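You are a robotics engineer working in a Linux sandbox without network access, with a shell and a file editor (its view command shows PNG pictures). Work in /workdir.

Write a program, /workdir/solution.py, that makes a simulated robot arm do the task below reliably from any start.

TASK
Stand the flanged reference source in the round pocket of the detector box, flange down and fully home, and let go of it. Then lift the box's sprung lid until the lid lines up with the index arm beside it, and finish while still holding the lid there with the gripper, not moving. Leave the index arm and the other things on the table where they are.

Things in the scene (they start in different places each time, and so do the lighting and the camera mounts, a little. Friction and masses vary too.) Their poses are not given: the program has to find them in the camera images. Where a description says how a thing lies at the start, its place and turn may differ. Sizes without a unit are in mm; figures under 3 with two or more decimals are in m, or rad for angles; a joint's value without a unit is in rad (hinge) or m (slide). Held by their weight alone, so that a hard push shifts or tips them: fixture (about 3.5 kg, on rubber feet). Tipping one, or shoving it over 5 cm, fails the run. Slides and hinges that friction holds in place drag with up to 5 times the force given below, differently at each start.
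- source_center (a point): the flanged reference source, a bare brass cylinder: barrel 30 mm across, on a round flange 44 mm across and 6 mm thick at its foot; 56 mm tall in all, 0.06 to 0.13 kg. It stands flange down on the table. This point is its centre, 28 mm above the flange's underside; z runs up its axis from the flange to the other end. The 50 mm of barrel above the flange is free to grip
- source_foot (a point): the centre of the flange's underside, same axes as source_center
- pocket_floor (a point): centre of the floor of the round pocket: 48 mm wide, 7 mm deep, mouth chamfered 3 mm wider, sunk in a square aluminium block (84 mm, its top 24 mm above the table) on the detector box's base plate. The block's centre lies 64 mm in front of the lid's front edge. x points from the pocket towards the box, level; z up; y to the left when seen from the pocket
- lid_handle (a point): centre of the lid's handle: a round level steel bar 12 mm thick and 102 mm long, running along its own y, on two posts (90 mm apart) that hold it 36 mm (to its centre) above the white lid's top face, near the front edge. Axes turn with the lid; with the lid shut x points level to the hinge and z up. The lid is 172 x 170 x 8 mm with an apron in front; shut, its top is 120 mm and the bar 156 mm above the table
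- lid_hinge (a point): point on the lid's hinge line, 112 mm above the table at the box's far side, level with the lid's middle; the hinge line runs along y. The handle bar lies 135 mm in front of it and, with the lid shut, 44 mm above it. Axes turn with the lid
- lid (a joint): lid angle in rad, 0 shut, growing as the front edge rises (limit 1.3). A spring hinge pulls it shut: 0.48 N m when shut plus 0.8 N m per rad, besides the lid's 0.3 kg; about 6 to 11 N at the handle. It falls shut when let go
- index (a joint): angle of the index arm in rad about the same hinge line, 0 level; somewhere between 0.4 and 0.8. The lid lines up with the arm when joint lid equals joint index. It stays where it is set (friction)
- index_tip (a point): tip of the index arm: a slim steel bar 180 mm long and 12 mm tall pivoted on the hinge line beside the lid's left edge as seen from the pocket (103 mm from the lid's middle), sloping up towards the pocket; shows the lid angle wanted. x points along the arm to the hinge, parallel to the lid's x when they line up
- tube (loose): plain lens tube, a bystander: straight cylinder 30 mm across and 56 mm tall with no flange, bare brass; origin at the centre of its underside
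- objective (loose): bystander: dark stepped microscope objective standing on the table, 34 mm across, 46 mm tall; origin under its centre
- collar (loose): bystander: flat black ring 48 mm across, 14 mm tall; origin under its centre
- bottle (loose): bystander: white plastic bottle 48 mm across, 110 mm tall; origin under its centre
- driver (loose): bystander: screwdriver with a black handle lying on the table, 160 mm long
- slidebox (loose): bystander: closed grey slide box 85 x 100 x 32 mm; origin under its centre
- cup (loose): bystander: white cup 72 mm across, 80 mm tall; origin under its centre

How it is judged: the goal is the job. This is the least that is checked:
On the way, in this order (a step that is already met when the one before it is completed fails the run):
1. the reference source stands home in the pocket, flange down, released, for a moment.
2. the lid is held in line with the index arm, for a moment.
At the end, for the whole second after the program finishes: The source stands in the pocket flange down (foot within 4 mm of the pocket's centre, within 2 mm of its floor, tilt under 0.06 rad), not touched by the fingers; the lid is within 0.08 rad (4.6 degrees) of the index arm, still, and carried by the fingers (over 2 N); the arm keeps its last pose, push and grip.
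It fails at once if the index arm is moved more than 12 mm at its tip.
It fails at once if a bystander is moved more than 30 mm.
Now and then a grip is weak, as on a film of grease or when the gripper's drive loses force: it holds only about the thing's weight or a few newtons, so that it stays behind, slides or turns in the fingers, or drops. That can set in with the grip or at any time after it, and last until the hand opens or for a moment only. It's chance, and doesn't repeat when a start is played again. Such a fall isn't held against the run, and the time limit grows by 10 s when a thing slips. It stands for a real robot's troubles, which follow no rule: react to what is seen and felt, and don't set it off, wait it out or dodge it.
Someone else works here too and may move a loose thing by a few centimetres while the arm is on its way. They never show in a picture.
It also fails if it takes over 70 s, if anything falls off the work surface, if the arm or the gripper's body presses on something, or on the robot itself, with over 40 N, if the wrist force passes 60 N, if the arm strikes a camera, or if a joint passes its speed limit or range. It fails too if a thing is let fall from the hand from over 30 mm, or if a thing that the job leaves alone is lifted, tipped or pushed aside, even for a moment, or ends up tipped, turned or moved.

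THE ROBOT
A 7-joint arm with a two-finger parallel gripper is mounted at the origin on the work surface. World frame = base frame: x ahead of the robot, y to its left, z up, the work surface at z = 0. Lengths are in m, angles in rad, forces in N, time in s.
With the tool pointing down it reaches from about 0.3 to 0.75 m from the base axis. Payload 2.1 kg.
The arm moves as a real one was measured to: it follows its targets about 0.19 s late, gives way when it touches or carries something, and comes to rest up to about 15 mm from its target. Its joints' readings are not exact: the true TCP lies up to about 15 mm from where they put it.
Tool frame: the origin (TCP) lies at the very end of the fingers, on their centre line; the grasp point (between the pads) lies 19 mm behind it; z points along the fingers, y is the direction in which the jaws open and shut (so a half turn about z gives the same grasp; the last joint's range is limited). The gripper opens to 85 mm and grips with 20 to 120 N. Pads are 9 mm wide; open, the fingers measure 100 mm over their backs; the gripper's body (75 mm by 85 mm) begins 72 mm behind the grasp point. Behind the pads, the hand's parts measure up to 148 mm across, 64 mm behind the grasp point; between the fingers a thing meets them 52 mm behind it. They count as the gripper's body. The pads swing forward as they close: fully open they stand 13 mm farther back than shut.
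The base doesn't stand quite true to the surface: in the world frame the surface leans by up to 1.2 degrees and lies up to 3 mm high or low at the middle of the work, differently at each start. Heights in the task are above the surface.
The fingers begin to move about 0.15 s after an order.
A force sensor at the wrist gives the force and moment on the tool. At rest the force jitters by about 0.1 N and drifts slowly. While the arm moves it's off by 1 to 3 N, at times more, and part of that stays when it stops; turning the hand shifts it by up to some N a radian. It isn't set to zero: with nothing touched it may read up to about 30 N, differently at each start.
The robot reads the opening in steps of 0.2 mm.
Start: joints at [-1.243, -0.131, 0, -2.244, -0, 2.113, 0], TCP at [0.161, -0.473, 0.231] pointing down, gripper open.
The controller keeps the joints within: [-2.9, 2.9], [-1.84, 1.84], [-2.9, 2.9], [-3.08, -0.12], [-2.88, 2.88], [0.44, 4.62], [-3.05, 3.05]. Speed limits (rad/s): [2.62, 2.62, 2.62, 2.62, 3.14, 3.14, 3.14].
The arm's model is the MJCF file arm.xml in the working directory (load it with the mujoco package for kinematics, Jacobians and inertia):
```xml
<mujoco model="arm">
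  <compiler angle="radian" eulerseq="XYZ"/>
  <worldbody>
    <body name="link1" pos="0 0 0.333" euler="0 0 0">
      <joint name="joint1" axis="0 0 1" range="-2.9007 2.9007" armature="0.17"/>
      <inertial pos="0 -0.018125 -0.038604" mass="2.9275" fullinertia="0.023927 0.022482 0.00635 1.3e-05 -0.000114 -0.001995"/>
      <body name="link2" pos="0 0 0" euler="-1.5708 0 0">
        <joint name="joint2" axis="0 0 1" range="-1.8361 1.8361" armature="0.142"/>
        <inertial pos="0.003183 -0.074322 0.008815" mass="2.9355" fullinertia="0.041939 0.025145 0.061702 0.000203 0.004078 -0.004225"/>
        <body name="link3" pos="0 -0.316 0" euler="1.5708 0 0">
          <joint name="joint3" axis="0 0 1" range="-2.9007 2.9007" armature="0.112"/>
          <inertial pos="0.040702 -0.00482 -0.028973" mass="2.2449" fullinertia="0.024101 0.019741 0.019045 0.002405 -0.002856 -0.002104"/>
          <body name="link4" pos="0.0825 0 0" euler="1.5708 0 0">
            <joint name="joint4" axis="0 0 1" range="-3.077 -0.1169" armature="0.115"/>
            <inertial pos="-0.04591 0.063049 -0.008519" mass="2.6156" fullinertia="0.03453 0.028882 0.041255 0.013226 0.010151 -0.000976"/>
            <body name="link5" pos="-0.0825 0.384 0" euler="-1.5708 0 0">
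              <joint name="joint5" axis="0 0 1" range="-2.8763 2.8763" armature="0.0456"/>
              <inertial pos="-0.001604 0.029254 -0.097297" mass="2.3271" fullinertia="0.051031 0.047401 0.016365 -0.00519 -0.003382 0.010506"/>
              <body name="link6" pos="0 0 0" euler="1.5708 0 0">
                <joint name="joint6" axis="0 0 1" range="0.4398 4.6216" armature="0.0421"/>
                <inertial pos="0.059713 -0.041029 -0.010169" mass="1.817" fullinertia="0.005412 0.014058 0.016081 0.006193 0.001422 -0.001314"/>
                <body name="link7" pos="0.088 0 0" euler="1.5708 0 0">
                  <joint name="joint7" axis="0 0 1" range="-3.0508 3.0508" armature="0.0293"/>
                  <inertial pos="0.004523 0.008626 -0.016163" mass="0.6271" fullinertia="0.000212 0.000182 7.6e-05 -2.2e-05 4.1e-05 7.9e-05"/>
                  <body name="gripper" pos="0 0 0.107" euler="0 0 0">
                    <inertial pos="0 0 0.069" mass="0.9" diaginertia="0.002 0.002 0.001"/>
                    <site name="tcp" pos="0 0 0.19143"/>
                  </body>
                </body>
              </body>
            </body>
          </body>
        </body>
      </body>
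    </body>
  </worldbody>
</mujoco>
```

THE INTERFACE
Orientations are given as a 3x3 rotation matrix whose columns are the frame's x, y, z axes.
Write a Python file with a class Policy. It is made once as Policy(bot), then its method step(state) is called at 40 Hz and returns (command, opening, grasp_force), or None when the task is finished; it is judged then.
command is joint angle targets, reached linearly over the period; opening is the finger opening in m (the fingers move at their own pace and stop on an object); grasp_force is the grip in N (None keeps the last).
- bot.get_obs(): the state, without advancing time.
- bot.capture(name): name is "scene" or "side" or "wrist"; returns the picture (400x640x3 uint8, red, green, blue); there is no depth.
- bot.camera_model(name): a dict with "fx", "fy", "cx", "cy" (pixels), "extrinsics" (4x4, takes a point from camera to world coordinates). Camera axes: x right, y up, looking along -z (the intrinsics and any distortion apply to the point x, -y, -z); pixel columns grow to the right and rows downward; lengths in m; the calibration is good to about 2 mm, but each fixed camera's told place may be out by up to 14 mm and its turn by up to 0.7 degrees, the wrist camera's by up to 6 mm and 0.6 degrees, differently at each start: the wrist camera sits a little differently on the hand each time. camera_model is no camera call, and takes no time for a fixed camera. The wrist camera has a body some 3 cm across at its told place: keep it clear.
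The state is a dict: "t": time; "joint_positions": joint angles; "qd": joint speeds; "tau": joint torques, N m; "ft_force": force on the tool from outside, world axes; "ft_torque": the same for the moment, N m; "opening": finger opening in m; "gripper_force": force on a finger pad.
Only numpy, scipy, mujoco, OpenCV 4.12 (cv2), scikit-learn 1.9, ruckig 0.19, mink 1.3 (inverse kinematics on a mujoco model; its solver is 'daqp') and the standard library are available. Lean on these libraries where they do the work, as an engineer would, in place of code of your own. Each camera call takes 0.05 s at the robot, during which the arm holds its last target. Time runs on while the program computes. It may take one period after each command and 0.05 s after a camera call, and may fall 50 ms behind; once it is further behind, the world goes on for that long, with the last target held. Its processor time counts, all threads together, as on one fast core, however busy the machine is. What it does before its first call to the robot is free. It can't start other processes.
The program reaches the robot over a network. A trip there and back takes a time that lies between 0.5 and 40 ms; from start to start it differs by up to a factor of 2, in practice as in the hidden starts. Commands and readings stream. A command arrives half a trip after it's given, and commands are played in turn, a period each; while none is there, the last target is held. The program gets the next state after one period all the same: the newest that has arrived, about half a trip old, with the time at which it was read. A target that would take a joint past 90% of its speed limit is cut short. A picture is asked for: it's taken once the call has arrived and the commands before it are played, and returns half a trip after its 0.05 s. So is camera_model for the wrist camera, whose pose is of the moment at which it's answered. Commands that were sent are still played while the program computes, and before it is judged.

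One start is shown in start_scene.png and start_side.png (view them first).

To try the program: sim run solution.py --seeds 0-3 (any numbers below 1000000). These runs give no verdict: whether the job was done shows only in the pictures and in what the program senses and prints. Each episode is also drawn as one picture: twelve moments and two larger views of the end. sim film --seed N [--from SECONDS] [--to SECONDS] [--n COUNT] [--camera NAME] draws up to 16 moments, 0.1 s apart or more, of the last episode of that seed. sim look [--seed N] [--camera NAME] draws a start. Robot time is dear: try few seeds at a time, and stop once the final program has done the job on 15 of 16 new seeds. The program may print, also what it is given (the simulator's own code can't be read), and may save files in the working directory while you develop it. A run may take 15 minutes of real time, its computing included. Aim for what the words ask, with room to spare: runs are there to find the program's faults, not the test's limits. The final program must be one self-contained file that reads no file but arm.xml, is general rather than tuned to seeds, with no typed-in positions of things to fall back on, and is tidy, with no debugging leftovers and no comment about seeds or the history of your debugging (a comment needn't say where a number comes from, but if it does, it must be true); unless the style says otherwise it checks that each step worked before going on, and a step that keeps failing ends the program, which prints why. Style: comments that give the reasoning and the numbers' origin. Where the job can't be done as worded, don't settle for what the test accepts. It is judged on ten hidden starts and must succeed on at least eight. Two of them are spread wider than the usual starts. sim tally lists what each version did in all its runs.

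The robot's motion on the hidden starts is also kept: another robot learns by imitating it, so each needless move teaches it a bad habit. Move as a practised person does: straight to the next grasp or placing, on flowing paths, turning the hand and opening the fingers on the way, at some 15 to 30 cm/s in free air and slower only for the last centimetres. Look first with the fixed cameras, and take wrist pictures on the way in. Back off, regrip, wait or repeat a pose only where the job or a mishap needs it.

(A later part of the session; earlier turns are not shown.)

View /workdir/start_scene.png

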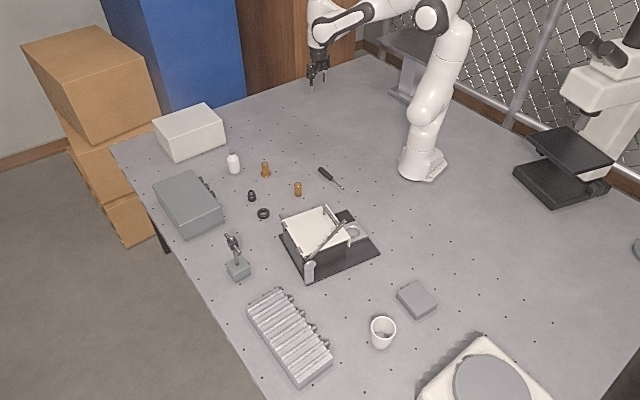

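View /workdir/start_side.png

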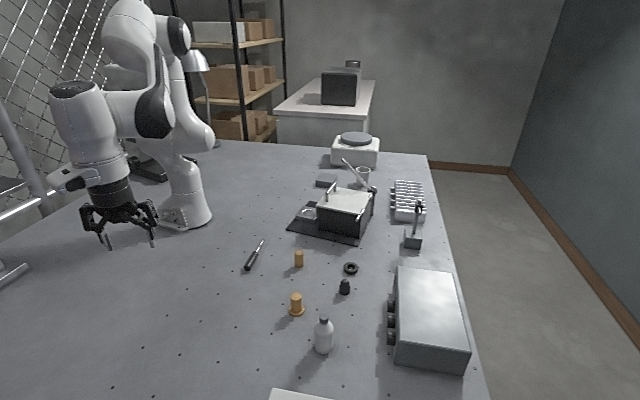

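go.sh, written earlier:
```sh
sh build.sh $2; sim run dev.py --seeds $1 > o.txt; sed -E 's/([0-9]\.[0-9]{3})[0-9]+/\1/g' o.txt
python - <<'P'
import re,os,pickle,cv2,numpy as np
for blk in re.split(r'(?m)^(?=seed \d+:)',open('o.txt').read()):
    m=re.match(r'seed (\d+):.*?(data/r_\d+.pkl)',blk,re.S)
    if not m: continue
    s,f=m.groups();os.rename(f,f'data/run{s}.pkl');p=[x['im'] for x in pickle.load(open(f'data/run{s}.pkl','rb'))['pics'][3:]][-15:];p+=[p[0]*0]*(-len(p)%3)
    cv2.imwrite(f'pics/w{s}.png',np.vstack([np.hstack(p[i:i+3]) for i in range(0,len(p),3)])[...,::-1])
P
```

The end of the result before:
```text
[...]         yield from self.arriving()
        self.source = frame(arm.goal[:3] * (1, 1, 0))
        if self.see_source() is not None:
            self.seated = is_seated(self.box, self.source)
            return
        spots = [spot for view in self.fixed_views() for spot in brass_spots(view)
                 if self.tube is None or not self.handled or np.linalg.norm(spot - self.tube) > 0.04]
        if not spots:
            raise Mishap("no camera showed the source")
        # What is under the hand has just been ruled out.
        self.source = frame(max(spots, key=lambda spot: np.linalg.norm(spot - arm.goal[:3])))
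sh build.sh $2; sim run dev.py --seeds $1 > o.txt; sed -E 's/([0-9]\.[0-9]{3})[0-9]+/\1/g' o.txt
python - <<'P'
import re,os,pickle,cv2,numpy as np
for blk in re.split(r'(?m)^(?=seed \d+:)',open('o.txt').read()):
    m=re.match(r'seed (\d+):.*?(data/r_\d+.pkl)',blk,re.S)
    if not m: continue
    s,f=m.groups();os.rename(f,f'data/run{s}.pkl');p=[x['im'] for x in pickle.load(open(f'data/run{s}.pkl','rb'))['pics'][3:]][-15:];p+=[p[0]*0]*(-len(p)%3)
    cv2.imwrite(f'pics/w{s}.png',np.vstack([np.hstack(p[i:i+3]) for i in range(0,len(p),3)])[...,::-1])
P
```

```bash
cd /workdir && sed -n 318,402p solution.py; sed -n 700,770p solution.py
```

```bash
cd /workdir && sh go.sh 100-103 | cut -c1-260; sim tally
```

```text
def track_box(view, pose, doubt):
    """Refit the box in a wrist picture, from a pose that may be `doubt` out sideways."""
    shifts = level_shifts(doubt, 0.003)
    outline = box_outline(view, pose, 0.006)
    pixels = view.project(apply(pose, outline[:, 0]))
    uncovered = sample(view.brass, pixels) < BRASS_LEVEL
    outline, in_sight = outline[uncovered], outline[uncovered & view.sees(pixels)]
    if len(in_sight) < 40:
        return Fit(pose, 0.0, len(in_sight))
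    best = np.argmax(slide_outline(view, view.light, in_sight[::2], pose, shifts, gap=3))
    return fit_outline(view, view.light, outline, frame(shifts[best]) @ pose,
                       (0.01, 0.01, 0.01, 0.01, 0.01, 0.03), (10, 6, 3, 2))


def measure_lid(view, box, angle):
    """The raised lid's angle from a fixed camera, or None if it is nowhere near `angle`."""
    pose = box @ lid_frame(angle)
    eye = apply(np.linalg.inv(pose), view.eye) + HINGE
    near, front = np.sign(eye[1]) * LID_HALF, APRON_EDGE if eye[0] < LID_FRONT else LID_TOP
    # The near edge counts most: it stands against the box's dark inside.
    outline = np.concatenate([
        edge((LID_FRONT + 0.01, near, LID_UNDERSIDE), (LID_BACK - 0.025, near, LID_UNDERSIDE), UP, 0.002),
        edge((LID_FRONT, -near, LID_TOP), (LID_BACK, -near, LID_TOP), -UP, 0.008),
        edge((LID_FRONT, near, front), (LID_FRONT, -near, front), (1, 0, 0), 0.008)])
    outline[:, 0] -= HINGE
    fit = fit_outline(view, view.light, outline, pose, (0.003,) * 3 + (0.01, 0.1, 0.002), (4, 3, 2, 2))
    lid = np.linalg.inv(box) @ fit.pose
    return np.arctan2(lid[0, 2], lid[2, 2]) if fit.support > 0.5 else None


# ---------------------------------------------------------------- the index arm

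INDEX_ANGLES = np.arange(0.34, 0.86, 0.002)  # its range is 0.4 to 0.8
INDEX_TURNS = Rotation.from_rotvec(np.outer(INDEX_ANGLES, (0, 1, 0))).as_matrix()


def swept_index(box, points):
    """World positions of points on the index arm, for each of INDEX_ANGLES."""
    return apply(box, HINGE + (points + INDEX_ROOT) @ INDEX_TURNS.transpose(0, 2, 1))


def index_from_afar(view, box):
    """For each of INDEX_ANGLES, how clearly a slim bar stands out there in a fixed view."""
    points = swept_index(box, np.outer(np.linspace(0.04, 0.172, 36), (-1, 0, 0)))
    pixels = view.project(points)
    normals = unit((pixels[:, -1:] - pixels[:, :1])[..., ::-1] * (1, -1))
    half_width = 0.006 * view.focal[0] / np.linalg.norm(points - view.eye, axis=2, keepdims=True)

    def band(offsets):
        values = np.mean([sample(view.light, pixels + normals * o) for o in offsets], axis=0)
        return values.reshape(len(points), -1, 4).mean(axis=2)

    bar = band((-half_width / 2, 0, half_width / 2))
    above, below = band((half_width + 1.2,)) - bar, band((-half_width - 1.2,)) - bar
    # Steel may be darker or brighter than what is behind it, but differs from both sides.
    return np.sqrt(np.minimum(np.minimum(abs(above), abs(below)), 0.2)).mean(axis=1)


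def index_from_near(view, box):
    """For each of INDEX_ANGLES, how well the index arm's edges match a wrist picture.

    On the way to the handle the camera sees the arm almost end on, and 0.01 rad moves the
    tip by several pixels.
    """
    edges = []
    # The bar and the flat finger at its end (measured): start, end, y, half width, half height.
    for x0, x1, y, w, h, along, across in ((-0.04, -0.163, 0.0005, 0.0025, 0.006, 8, 0),
                                           (-0.156, -0.177, -0.0016, 0.0046, 0.0036, 4, 12)):
        corners = [(y - w, -h), (y + w, -h), (y + w, h), (y - w, h)]
        for a, b in zip(corners, np.roll(corners, 1, axis=0)):
            edges.append(edge((x0, *a), (x1, *a), UP, (x0 - x1) / along))
            if across:
                edges.append(edge((x1, *a), (x1, *b), UP, np.linalg.norm(a - b) / across))
    outline = np.concatenate(edges)
    points = swept_index(box, outline[:, 0])
    pixels = view.project(points)
    tangents = view.project(swept_index(box, outline[:, 0] + 1e-4 * outline[:, 1])) - pixels
    normals = 1.5 * unit(tangents[..., ::-1] * (1, -1))
    millimetre = view.project(points + 0.001 * box[:3, 1]) - pixels
    scores = []
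    for aside in (-1.4, -0.7, 0, 0.7, 1.4):  # the box's fit is good to about a millimetre
        at = pixels + aside * millimetre
        rise = sample(view.light, at + normals) - sample(view.light, at - normals)
        # Steel has no sure bright side, so each run of four samples takes its own.
        runs = np.abs(rise.reshape(len(points), -1, 4).mean(axis=2))
        return self.strokes[-1]

    def move(self, goal, speed):
        """Bend the motion under way so that it ends at `goal`."""
        change = goal - self.goal
        return self.follow(lambda share: share * change, speed)

    def shift(self, displacement, speed):
        return self.move(self.goal + hand_pose(displacement, 0), speed)

    def halt(self):
        self.origin, self.strokes, self.pace = self.reference, [], 1.0

    def expect(self, free=np.eye(6), effort=np.zeros(3)):
        """Say in which directions the hand is free to move, and what force it has to exert."""
        self.free, self.effort = free, effort

    def command(self, state):
        # Strokes run on through a picture, so that the hand doesn't hesitate for it.
        step = np.clip(state["t"] - self.history[-1][0], PERIOD, 4 * PERIOD)
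        for stroke in self.strokes:
            stroke.elapsed += step * self.pace
        self.reference = self.origin + sum(stroke.offset() for stroke in self.strokes)
        self.origin = self.origin + sum(s.offset() for s in self.strokes if s.time_left <= 0)
        self.strokes = [stroke for stroke in self.strokes if stroke.time_left > 0]
        self.history.append((state["t"], self.reference))

        before = self.plan.q
        self.reach.set_target(mink.SE3.from_matrix(hand_frame(self.reference)))
        for _ in range(2):
            rates = mink.solve_ik(self.plan, [self.reach, self.posture], step / 2, "daqp",
                                  damping=3e-4, limits=self.limits)
            self.plan.integrate_inplace(rates, step / 2)
        velocity = (self.plan.q - before) / step
        acceleration = np.clip((velocity - self.velocity) / step, -5, 5)
        self.velocity = velocity
        return self.compensated(state, acceleration)

    def compensated(self, state, acceleration):
        """The target that pulls the servo's springs just enough to follow the plan."""
        times, poses = zip(*self.history)
        due = hand_frame([np.interp(state["t"] - self.DELAY, times, c) for c in np.transpose(poses)])
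        tool = self.tool(state["joint_positions"])
        self.error = np.append(due[:3, 3] - tool[:3, 3],
                               Rotation.from_matrix(due[:3, :3] @ tool[:3, :3].T).as_rotvec())
        bound = np.repeat([0.015, 0.05], 3)  # the arm rests within 15 mm of its target
        error = np.clip(self.free @ self.error, -bound, bound)
        # A slow integrator takes up what the model misses; the delay makes a fast one ring.
        self.trim = np.clip(self.trim + 2.0 * PERIOD * error, -bound, bound)

        data, tcp, flange = self.plan.data, np.zeros((6, 7)), np.zeros((6, 7))
        mujoco.mj_jacSite(self.model, data, tcp[:3], tcp[3:], self.model.site("tcp").id)
        mujoco.mj_jacBody(self.model, data, flange[:3], flange[3:], self.model.body("gripper").id)
        inertial = np.zeros(7)
        mujoco.mj_forward(self.model, data)
        mujoco.mj_mulM(self.model, data, inertial, acceleration)
        torque = (inertial + (self.JOINT_DAMPER + flange.T @ self.FLANGE_DAMPER @ flange) @ self.velocity
                  + self.FRICTION_BIAS + self.FRICTION * np.tanh(self.velocity / 0.01) + tcp[:3].T @ self.effort)
        spring = self.JOINT_SPRING + flange.T @ self.FLANGE_SPRING @ flange
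        target = (self.plan.q + np.linalg.solve(spring, torque)
                  + np.linalg.pinv(tcp, 1e-2) @ self.trim)
        return np.clip(target, *(self.model.jnt_range + (0.03, -0.03)).T)


# ---------------------------------------------------------------- hand poses and routes

# Points on the hand in the tool frame: x, y (each mirrored) and z of the fingertips, the
# knuckles, the linkage at its widest, the body and the wrist; then the camera's housing.
HAND_POINTS = np.array(
    [(a * x, b * y, z) for a in (1, 0, -1) for b in (1, 0, -1)
     for x, y, z in ((0.005, 0.038, 0), (0.014, 0.05, -0.055), (0.02, 0.072, -0.083),
```

```text
seed 100: ran (15.42 s, 0.12 s of it while the program computed)
  peaks (forces smoothed over 0.04 s; joint_speed as a share of its limit): {'wrist_N': 10.0, 'joint_speed': 0.41}
  printed:
    bottle 1.183
    src [ 514.4 -373.9   -1.6   -0.4    0.2   -0. ] (0.96, 50) (0.464, 56)
      hover 0.013 1.7
    src [ 510.2 -374.9    3.3   -0.8    0.3   -0. ] (1.0, 64) (0.342, 70)
      descend 0.004 2.141
    src [ 510.6 -375.2    3.    -0.8    0.3   -0. ] (1.0, 68) (0.5, 70)
      descend 0.000 2.558
    closed 2.958 0.029 21.305 [-0.2 -0.3 -0.  -1.8  0.9  4.2]
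    held [  0.8   1.   21.4 179.8  -0.7 -27.7] (0.962, 54)
    box 5.72 [400.5 214.4   4.4  -0.    0.3 -15.1] (0.868, 190) [ -11.9 -103.    94.3] [-0.3  2.9 -2.7]
    held [   0.6    0.9   20.7 -179.8   -1.2  -27.7] (0.944, 54)
    box 6.28 [400.7 213.9   4.7  -0.1   0.2 -15.1] (0.981, 159) [-2.9 -0.6 71. ] [ 1.7  1.4 -0.7]
    touch 6.95 -0.535 [-0.4  0.1  4.5] 0.221
    held [   0.6    0.9   20.8 -179.8   -1.   -27.7] (0.944, 54)
    box 7.02 [401.  214.8   6.1   0.1   0.2 -15.1] (0.993, 144) [-0.3  0.7 34.2] [ 0.4 -0.1  1.1]
    seated? [ 0.9  0.3 13.3  0.2  0.5 27.4]
    box 8.48 [403.4 214.4   7.1   0.1  -0.5 -16.7] (0.885, 296) [ 38.9  -8.2 191.3] [2.2 1.6 2.6]
    index 0.790 0.665
      in pocket (1.0, 54)
    seated? [ 0.4  2.1 16.8  0.2 -0.4 -0. ]
    box 8.79 [402.4 215.1   6.8   0.1  -0.6 -16.2] (0.714, 280) [ 61.1 -11.4 192.8] [3.8 0.6 1.6]
    index 0.798 0.667
      in pocket (0.894, 38)
    seated? [ 0.1  2.3 16.8 -0.3  0.1  0. ]
    box 9.13 [401.7 215.    4.1   0.   -0.5 -15.4] (0.925, 270) [ 81.5 -11.4 186. ] [1.9 1.2 0.1]
    index 0.790 0.449
    closed 9.858 0.009 39.990 [ 0.4 -0.2  0.8  2.2  0.1 -0.5]
    lid [229.8  -1.4 109.8  -0.8  46.9  -0.6] (0.827, 110) 0.788 0.819
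    lid [230.5  -0.9 109.9  -0.2  45.1  -0.1] (0.736, 110) 0.788 0.786
    lid [230.4  -1.  109.9  -0.2  45.1  -0.1] (0.727, 110) 0.788 0.787
    Done: source home, lid held at 0.788 rad, index arm at 0.788 rad.
    data/r_94544935.pkl
seed 101: ran (13.0 s, 0.13 s of it while the program computed)
  peaks (forces smoothed over 0.04 s; joint_speed as a share of its limit): {'wrist_N': 8.15, 'joint_speed': 0.43}
  printed:
    bottle 0.214
    src [ 377.3 -456.    -2.7   -0.4   -0.2    0. ] (0.960, 51) (0.410, 56)
      hover 0.001 1.25
    src [ 376.1 -455.9    1.4   -1.8   -1.3    0. ] (0.984, 64) (0.414, 70)
      descend 0.002 1.683
    src [ 378.3 -455.3    0.2   -1.3   -1.     0. ] (0.970, 67) (0.285, 70)
      descend 0.002 2.116
    closed 2.516 0.029 20.213 [-1.  -0.4 -0.6 -2.3  3.   2.5]
    held [  0.5   1.2  22.3 178.9   0.8 -23.1] (0.944, 54)
    box 5.08 [413.7 124.3  -0.8  -1.2  -1.1   4.1] (0.978, 190) [ -14.5 -103.    95.9] [ 2.2  2.9 -1.4]
    held [  0.9   0.7  22.3 179.3   0.9 -23.1] (0.943, 53)
    box 5.65 [415.5 123.3  -0.7  -0.7  -1.    4. ] (0.956, 160) [-3.7  0.9 71.3] [ 1.4  1.7 -0.3]
    touch 6.2 -1.095 [-0.9 -0.3  8.5] 0.338
    held [ -0.2   0.9  21.8 179.4   0.2 -23.1] (0.851, 54)
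    box 6.27 [415.5 124.   -0.1  -0.7  -1.1   4.1] (0.945, 147) [-1.  -0.3 40.6] [1.3 0.3 0.3]
    seated? [-1.  -0.7 19.   0.4  0.3 22.6]
    box 7.73 [416.2 121.5   1.1  -1.2  -1.7   3.2] (0.956, 298) [ 41.3  -2.  193.3] [2.6 0.6 2.6]
    index 0.502 0.796
      in pocket (0.982, 57)
    seated? [-2.   0.9 17.1 -0.3 -0.2  0. ]
    box 8.03 [416.3 122.6   1.1  -1.1  -2.    3.2] (0.877, 301) [ 60.5  -3.  193.9] [4.7 0.7 2. ]
    index 0.502 0.796
      in pocket (0.964, 56)
    seated? [-2.1  1.  17.2  0.   0.3  0. ]
    box 8.34 [415.7 122.1  -0.2  -1.4  -1.9   3.8] (0.855, 277) [ 80.   -5.4 186.7] [2.2 1.5 0.1]
    index 0.504 0.790
    closed 9.041 0.009 38.900 [ 0.6  0.2  0.8  2.6 -0.3 -0.6]
    lid [228.8  -0.9 110.7  -0.2  27.9  -0.1] (0.963, 110) 0.504 0.487
    lid [228.7  -0.9 110.6  -0.2  28.   -0.1] (0.963, 110) 0.504 0.488
    Done: source home, lid held at 0.489 rad, index arm at 0.504 rad.
    data/r_95615287.pkl
seed 102: ran (13.63 s, 0.12 s of it while the program computed)
  peaks (forces smoothed over 0.04 s; joint_speed as a share of its limit): {'wrist_N': 9.19, 'joint_speed': 0.4}; upsets: ['source was moved 26 mm at 1.2 s']
  printed:
    bottle 0.247
    src [ 414.9 -367.8    8.8   -0.7   -0.9    0. ] (1.0, 60) (0.6, 70)
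      hover 0.034 1.541
    src [ 417.1 -367.6    8.5   -0.8   -0.9    0. ] (1.0, 60) (0.714, 70)
      descend 0.002 1.925
    src [ 419.  -367.2    3.9   -0.8   -1.3    0. ] (0.969, 65) (0.671, 70)
      descend 0.001 2.383
    closed 2.808 0.029 15.257 [-1.1 -0.5 -1.1 -2.1  3.1  1.4]
    held [  0.8   0.3  23.9 178.8   2.1 -23. ] (0.942, 52)
    box 5.22 [413.1 167.8   6.    0.1  -0.2  -5.9] (0.923, 182) [  -6.8 -103.9   88.4] [ 0.3  3.4 -1.7]
    held [  1.1   0.5  24.1 178.6   2.  -23. ] (0.903, 52)
    box 5.78 [414.4 168.9   5.1   0.7   0.6  -6.5] (0.827, 145) [-4.7 -1.7 73.6] [ 1.4  1.4 -0.4]
    touch 6.358 -0.741 [-1.1 -0.4  4. ] 0.313
    held [  1.2   0.5  24.3 178.7   2.1 -23. ] (0.846, 52)
    box 6.42 [415.1 169.3   5.5   0.8   0.1  -5.9] (0.945, 146) [-1.3  0.8 43.6] [ 0.1 -0.1 -1.2]
    seated? [ 0.4  0.3 19.2 -1.9 -2.2 22.4]
    box 7.89 [416.6 167.6   6.4   0.5  -0.7  -6.9] (0.944, 289) [ 39.4  -3.9 192.1] [2.7 1.1 2.8]
    index 0.666 0.702
      in pocket (0.964, 56)
    seated? [ 1.5  1.2 17.3  1.1 -0.9 -0. ]
    box 8.18 [416.9 168.4   5.8   0.6  -1.1  -6.8] (0.942, 279) [ 60.2  -6.1 193.7] [4.5 0.4 1.8]
    index 0.664 0.735
      in pocket (0.888, 45)
    seated? [ 1.2  0.8 16.8  0.6  0.  -0. ]
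    box 8.5 [416.3 167.9   4.2   0.3  -1.3  -6.3] (0.937, 271) [ 81.1  -8.1 186.4] [2.3 0.9 0.2]
    index 0.668 0.517
    closed 9.2 0.009 38.811 [ 0.6  0.3  0.7  2.1 -0.1 -0.8]
    lid [231.1  -0.9 109.9  -0.   37.2  -0. ] (0.972, 110) 0.664 0.649
    lid [231.1  -0.9 109.9  -0.1  37.2  -0.1] (0.981, 110) 0.664 0.648
    Done: source home, lid held at 0.648 rad, index arm at 0.664 rad.
    data/r_104565707.pkl
seed 103: ran (13.08 s, 0.12 s of it while the program computed)
  peaks (forces smoothed over 0.04 s; joint_speed as a share of its limit): {'wrist_N': 10.73, 'joint_speed': 0.41}; upsets: ['source was moved 18 mm at 1.2 s']
  printed:
    bottle 0.328
    src [ 416.  -276.1   -3.6   -0.5    0.    -0. ] (0.959, 49) (0.375, 56)
      hover 0.035 1.658
    src [ 416.4 -275.9   -2.7   -0.6   -0.7    0. ] (1.0, 62) (0.3, 70)
      descend 0.000 2.1
    src [ 417.4 -274.5   -2.2   -0.5   -0.8    0. ] (1.0, 66) (0.4, 70)
      descend 0.001 2.566
    closed 2.991 0.028 29.975 [-0.2 -1.7  2.4 -4.4  2.2 -0.4]
    held [  0.6   0.6  19.8 179.8   0.4  -4.6] (0.962, 53)
    box 4.58 [484.3   2.7   2.3  -0.9  -1.   13.1] (0.967, 123) [-45.4 -65.5  93.7] [ 1.   0.1 -0.5]
    held [   0.7    0.6   19.6 -179.9    0.1   -4.6] (0.903, 52)
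    box 5.12 [485.5   3.2   3.1  -0.6  -0.8  13.2] (0.948, 156) [-3.8 -0.6 70.1] [ 1.6  1.7 -2.4]
    touch 5.675 -0.449 [-1.8 -0.2  7. ] 0.338
    held [   0.2    0.3   19.5 -179.7   -0.2   -4.6] (0.907, 54)
    box 5.74 [485.5   3.8   2.8  -0.5  -0.6  13.2] (0.986, 145) [-1.3 -0.2 39.4] [ 1.   0.1 -0.1]
    seated? [-0.9 -0.5 19.7  0.7  0.6  4.5]
    box 7.21 [485.2   0.8   3.9  -1.   -0.8  13. ] (0.966, 297) [ 41.1   1.2 195.3] [ 2.2 -0.   0.8]
    index 0.744 0.791
      in pocket (0.916, 60)
    seated? [-2.9 -0.1 17.3 -0.9  0.4  0. ]
    box 7.5 [485.6   1.6   3.8  -1.   -1.2  13. ] (0.97, 300) [ 60.3   0.9 195.1] [4.6 0.1 1.5]
    index 0.744 0.839
      in pocket (0.933, 60)
    seated? [-3.3 -0.2 17.3 -1.4  1.2  0. ]
    box 7.82 [485.8   2.6   3.9  -1.1  -1.2  13.1] (0.929, 282) [ 78.2  -0.9 187.1] [ 2.8  0.4 -1.3]
    index 0.740 0.796
    closed 8.491 0.010 19.725 [ 0.2 -0.3  1.1 -0.3  0.4  1.3]
    lid [231.8   0.3 113.2   0.2  42.5   0.1] (0.863, 110) 0.744 0.742
    lid [232.    0.4 113.4   0.2  42.3   0.1] (0.854, 110) 0.744 0.738
    Done: source home, lid held at 0.739 rad, index arm at 0.744 rad.
    data/r_94741295.pkl
seed 100 drawn, picture: /workdir/pics/film_46_100.png
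seed 101 drawn, picture: /workdir/pics/film_46_101.png
seed 102 drawn, picture: /workdir/pics/film_46_102.png
seed 103 drawn, picture: /workdir/pics/film_46_103.png
4 run
versions 1-1: 20 runs
version 2, probe1.py: 3 runs, on seeds 0-1,6; peak wrist force 2 N, highest fall 0 mm, largest shift of a thing to be left alone 0 mm
version 3, dev.py: 1 runs, on seeds 1; peak wrist force 12 N, highest fall 0 mm, largest shift of a thing to be left alone 0 mm
version 4, dev.py: 4 runs, on seeds 0,5-6,14; peak wrist force 61 N, highest fall 1 mm, largest shift of a thing to be left alone 102 mm
version 5, dev.py: 4 runs, on seeds 5,11-12,19; peak wrist force 1 N, highest fall 0 mm, largest shift of a thing to be left alone 0 mm
version 6, dev.py: 4 runs, on seeds 5,11-12,19; peak wrist force 9 N, highest fall 2 mm, largest shift of a thing to be left alone 0 mm
version 7, dev.py: 1 runs, on seeds 15; peak wrist force 12 N, highest fall 1 mm, largest shift of a thing to be left alone 4 mm
version 8, dev.py: 1 runs, on seeds 2; peak wrist force 17 N, highest fall 0 mm, largest shift of a thing to be left alone 0 mm
version 9, dev.py: 1 runs, on seeds 15; peak wrist force 34 N, highest fall 1 mm, largest shift of a thing to be left alone 0 mm
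version 10, dev.py: 1 runs, on seeds 13; peak wrist force 29 N, highest fall 1 mm, largest shift of a thing to be left alone 151 mm
version 11, dev.py: 1 runs, on seeds 15; peak wrist force 6 N, highest fall 0 mm, largest shift of a thing to be left alone 0 mm
version 12, dev.py: 1 runs, on seeds 15; peak wrist force 9 N, highest fall 2 mm, largest shift of a thing to be left alone 0 mm
version 13, dev.py: 4 runs, on seeds 100-103; peak wrist force 11 N, highest fall 1 mm, largest shift of a thing to be left alone 0 mm
The program as it stands hasn't run.
```

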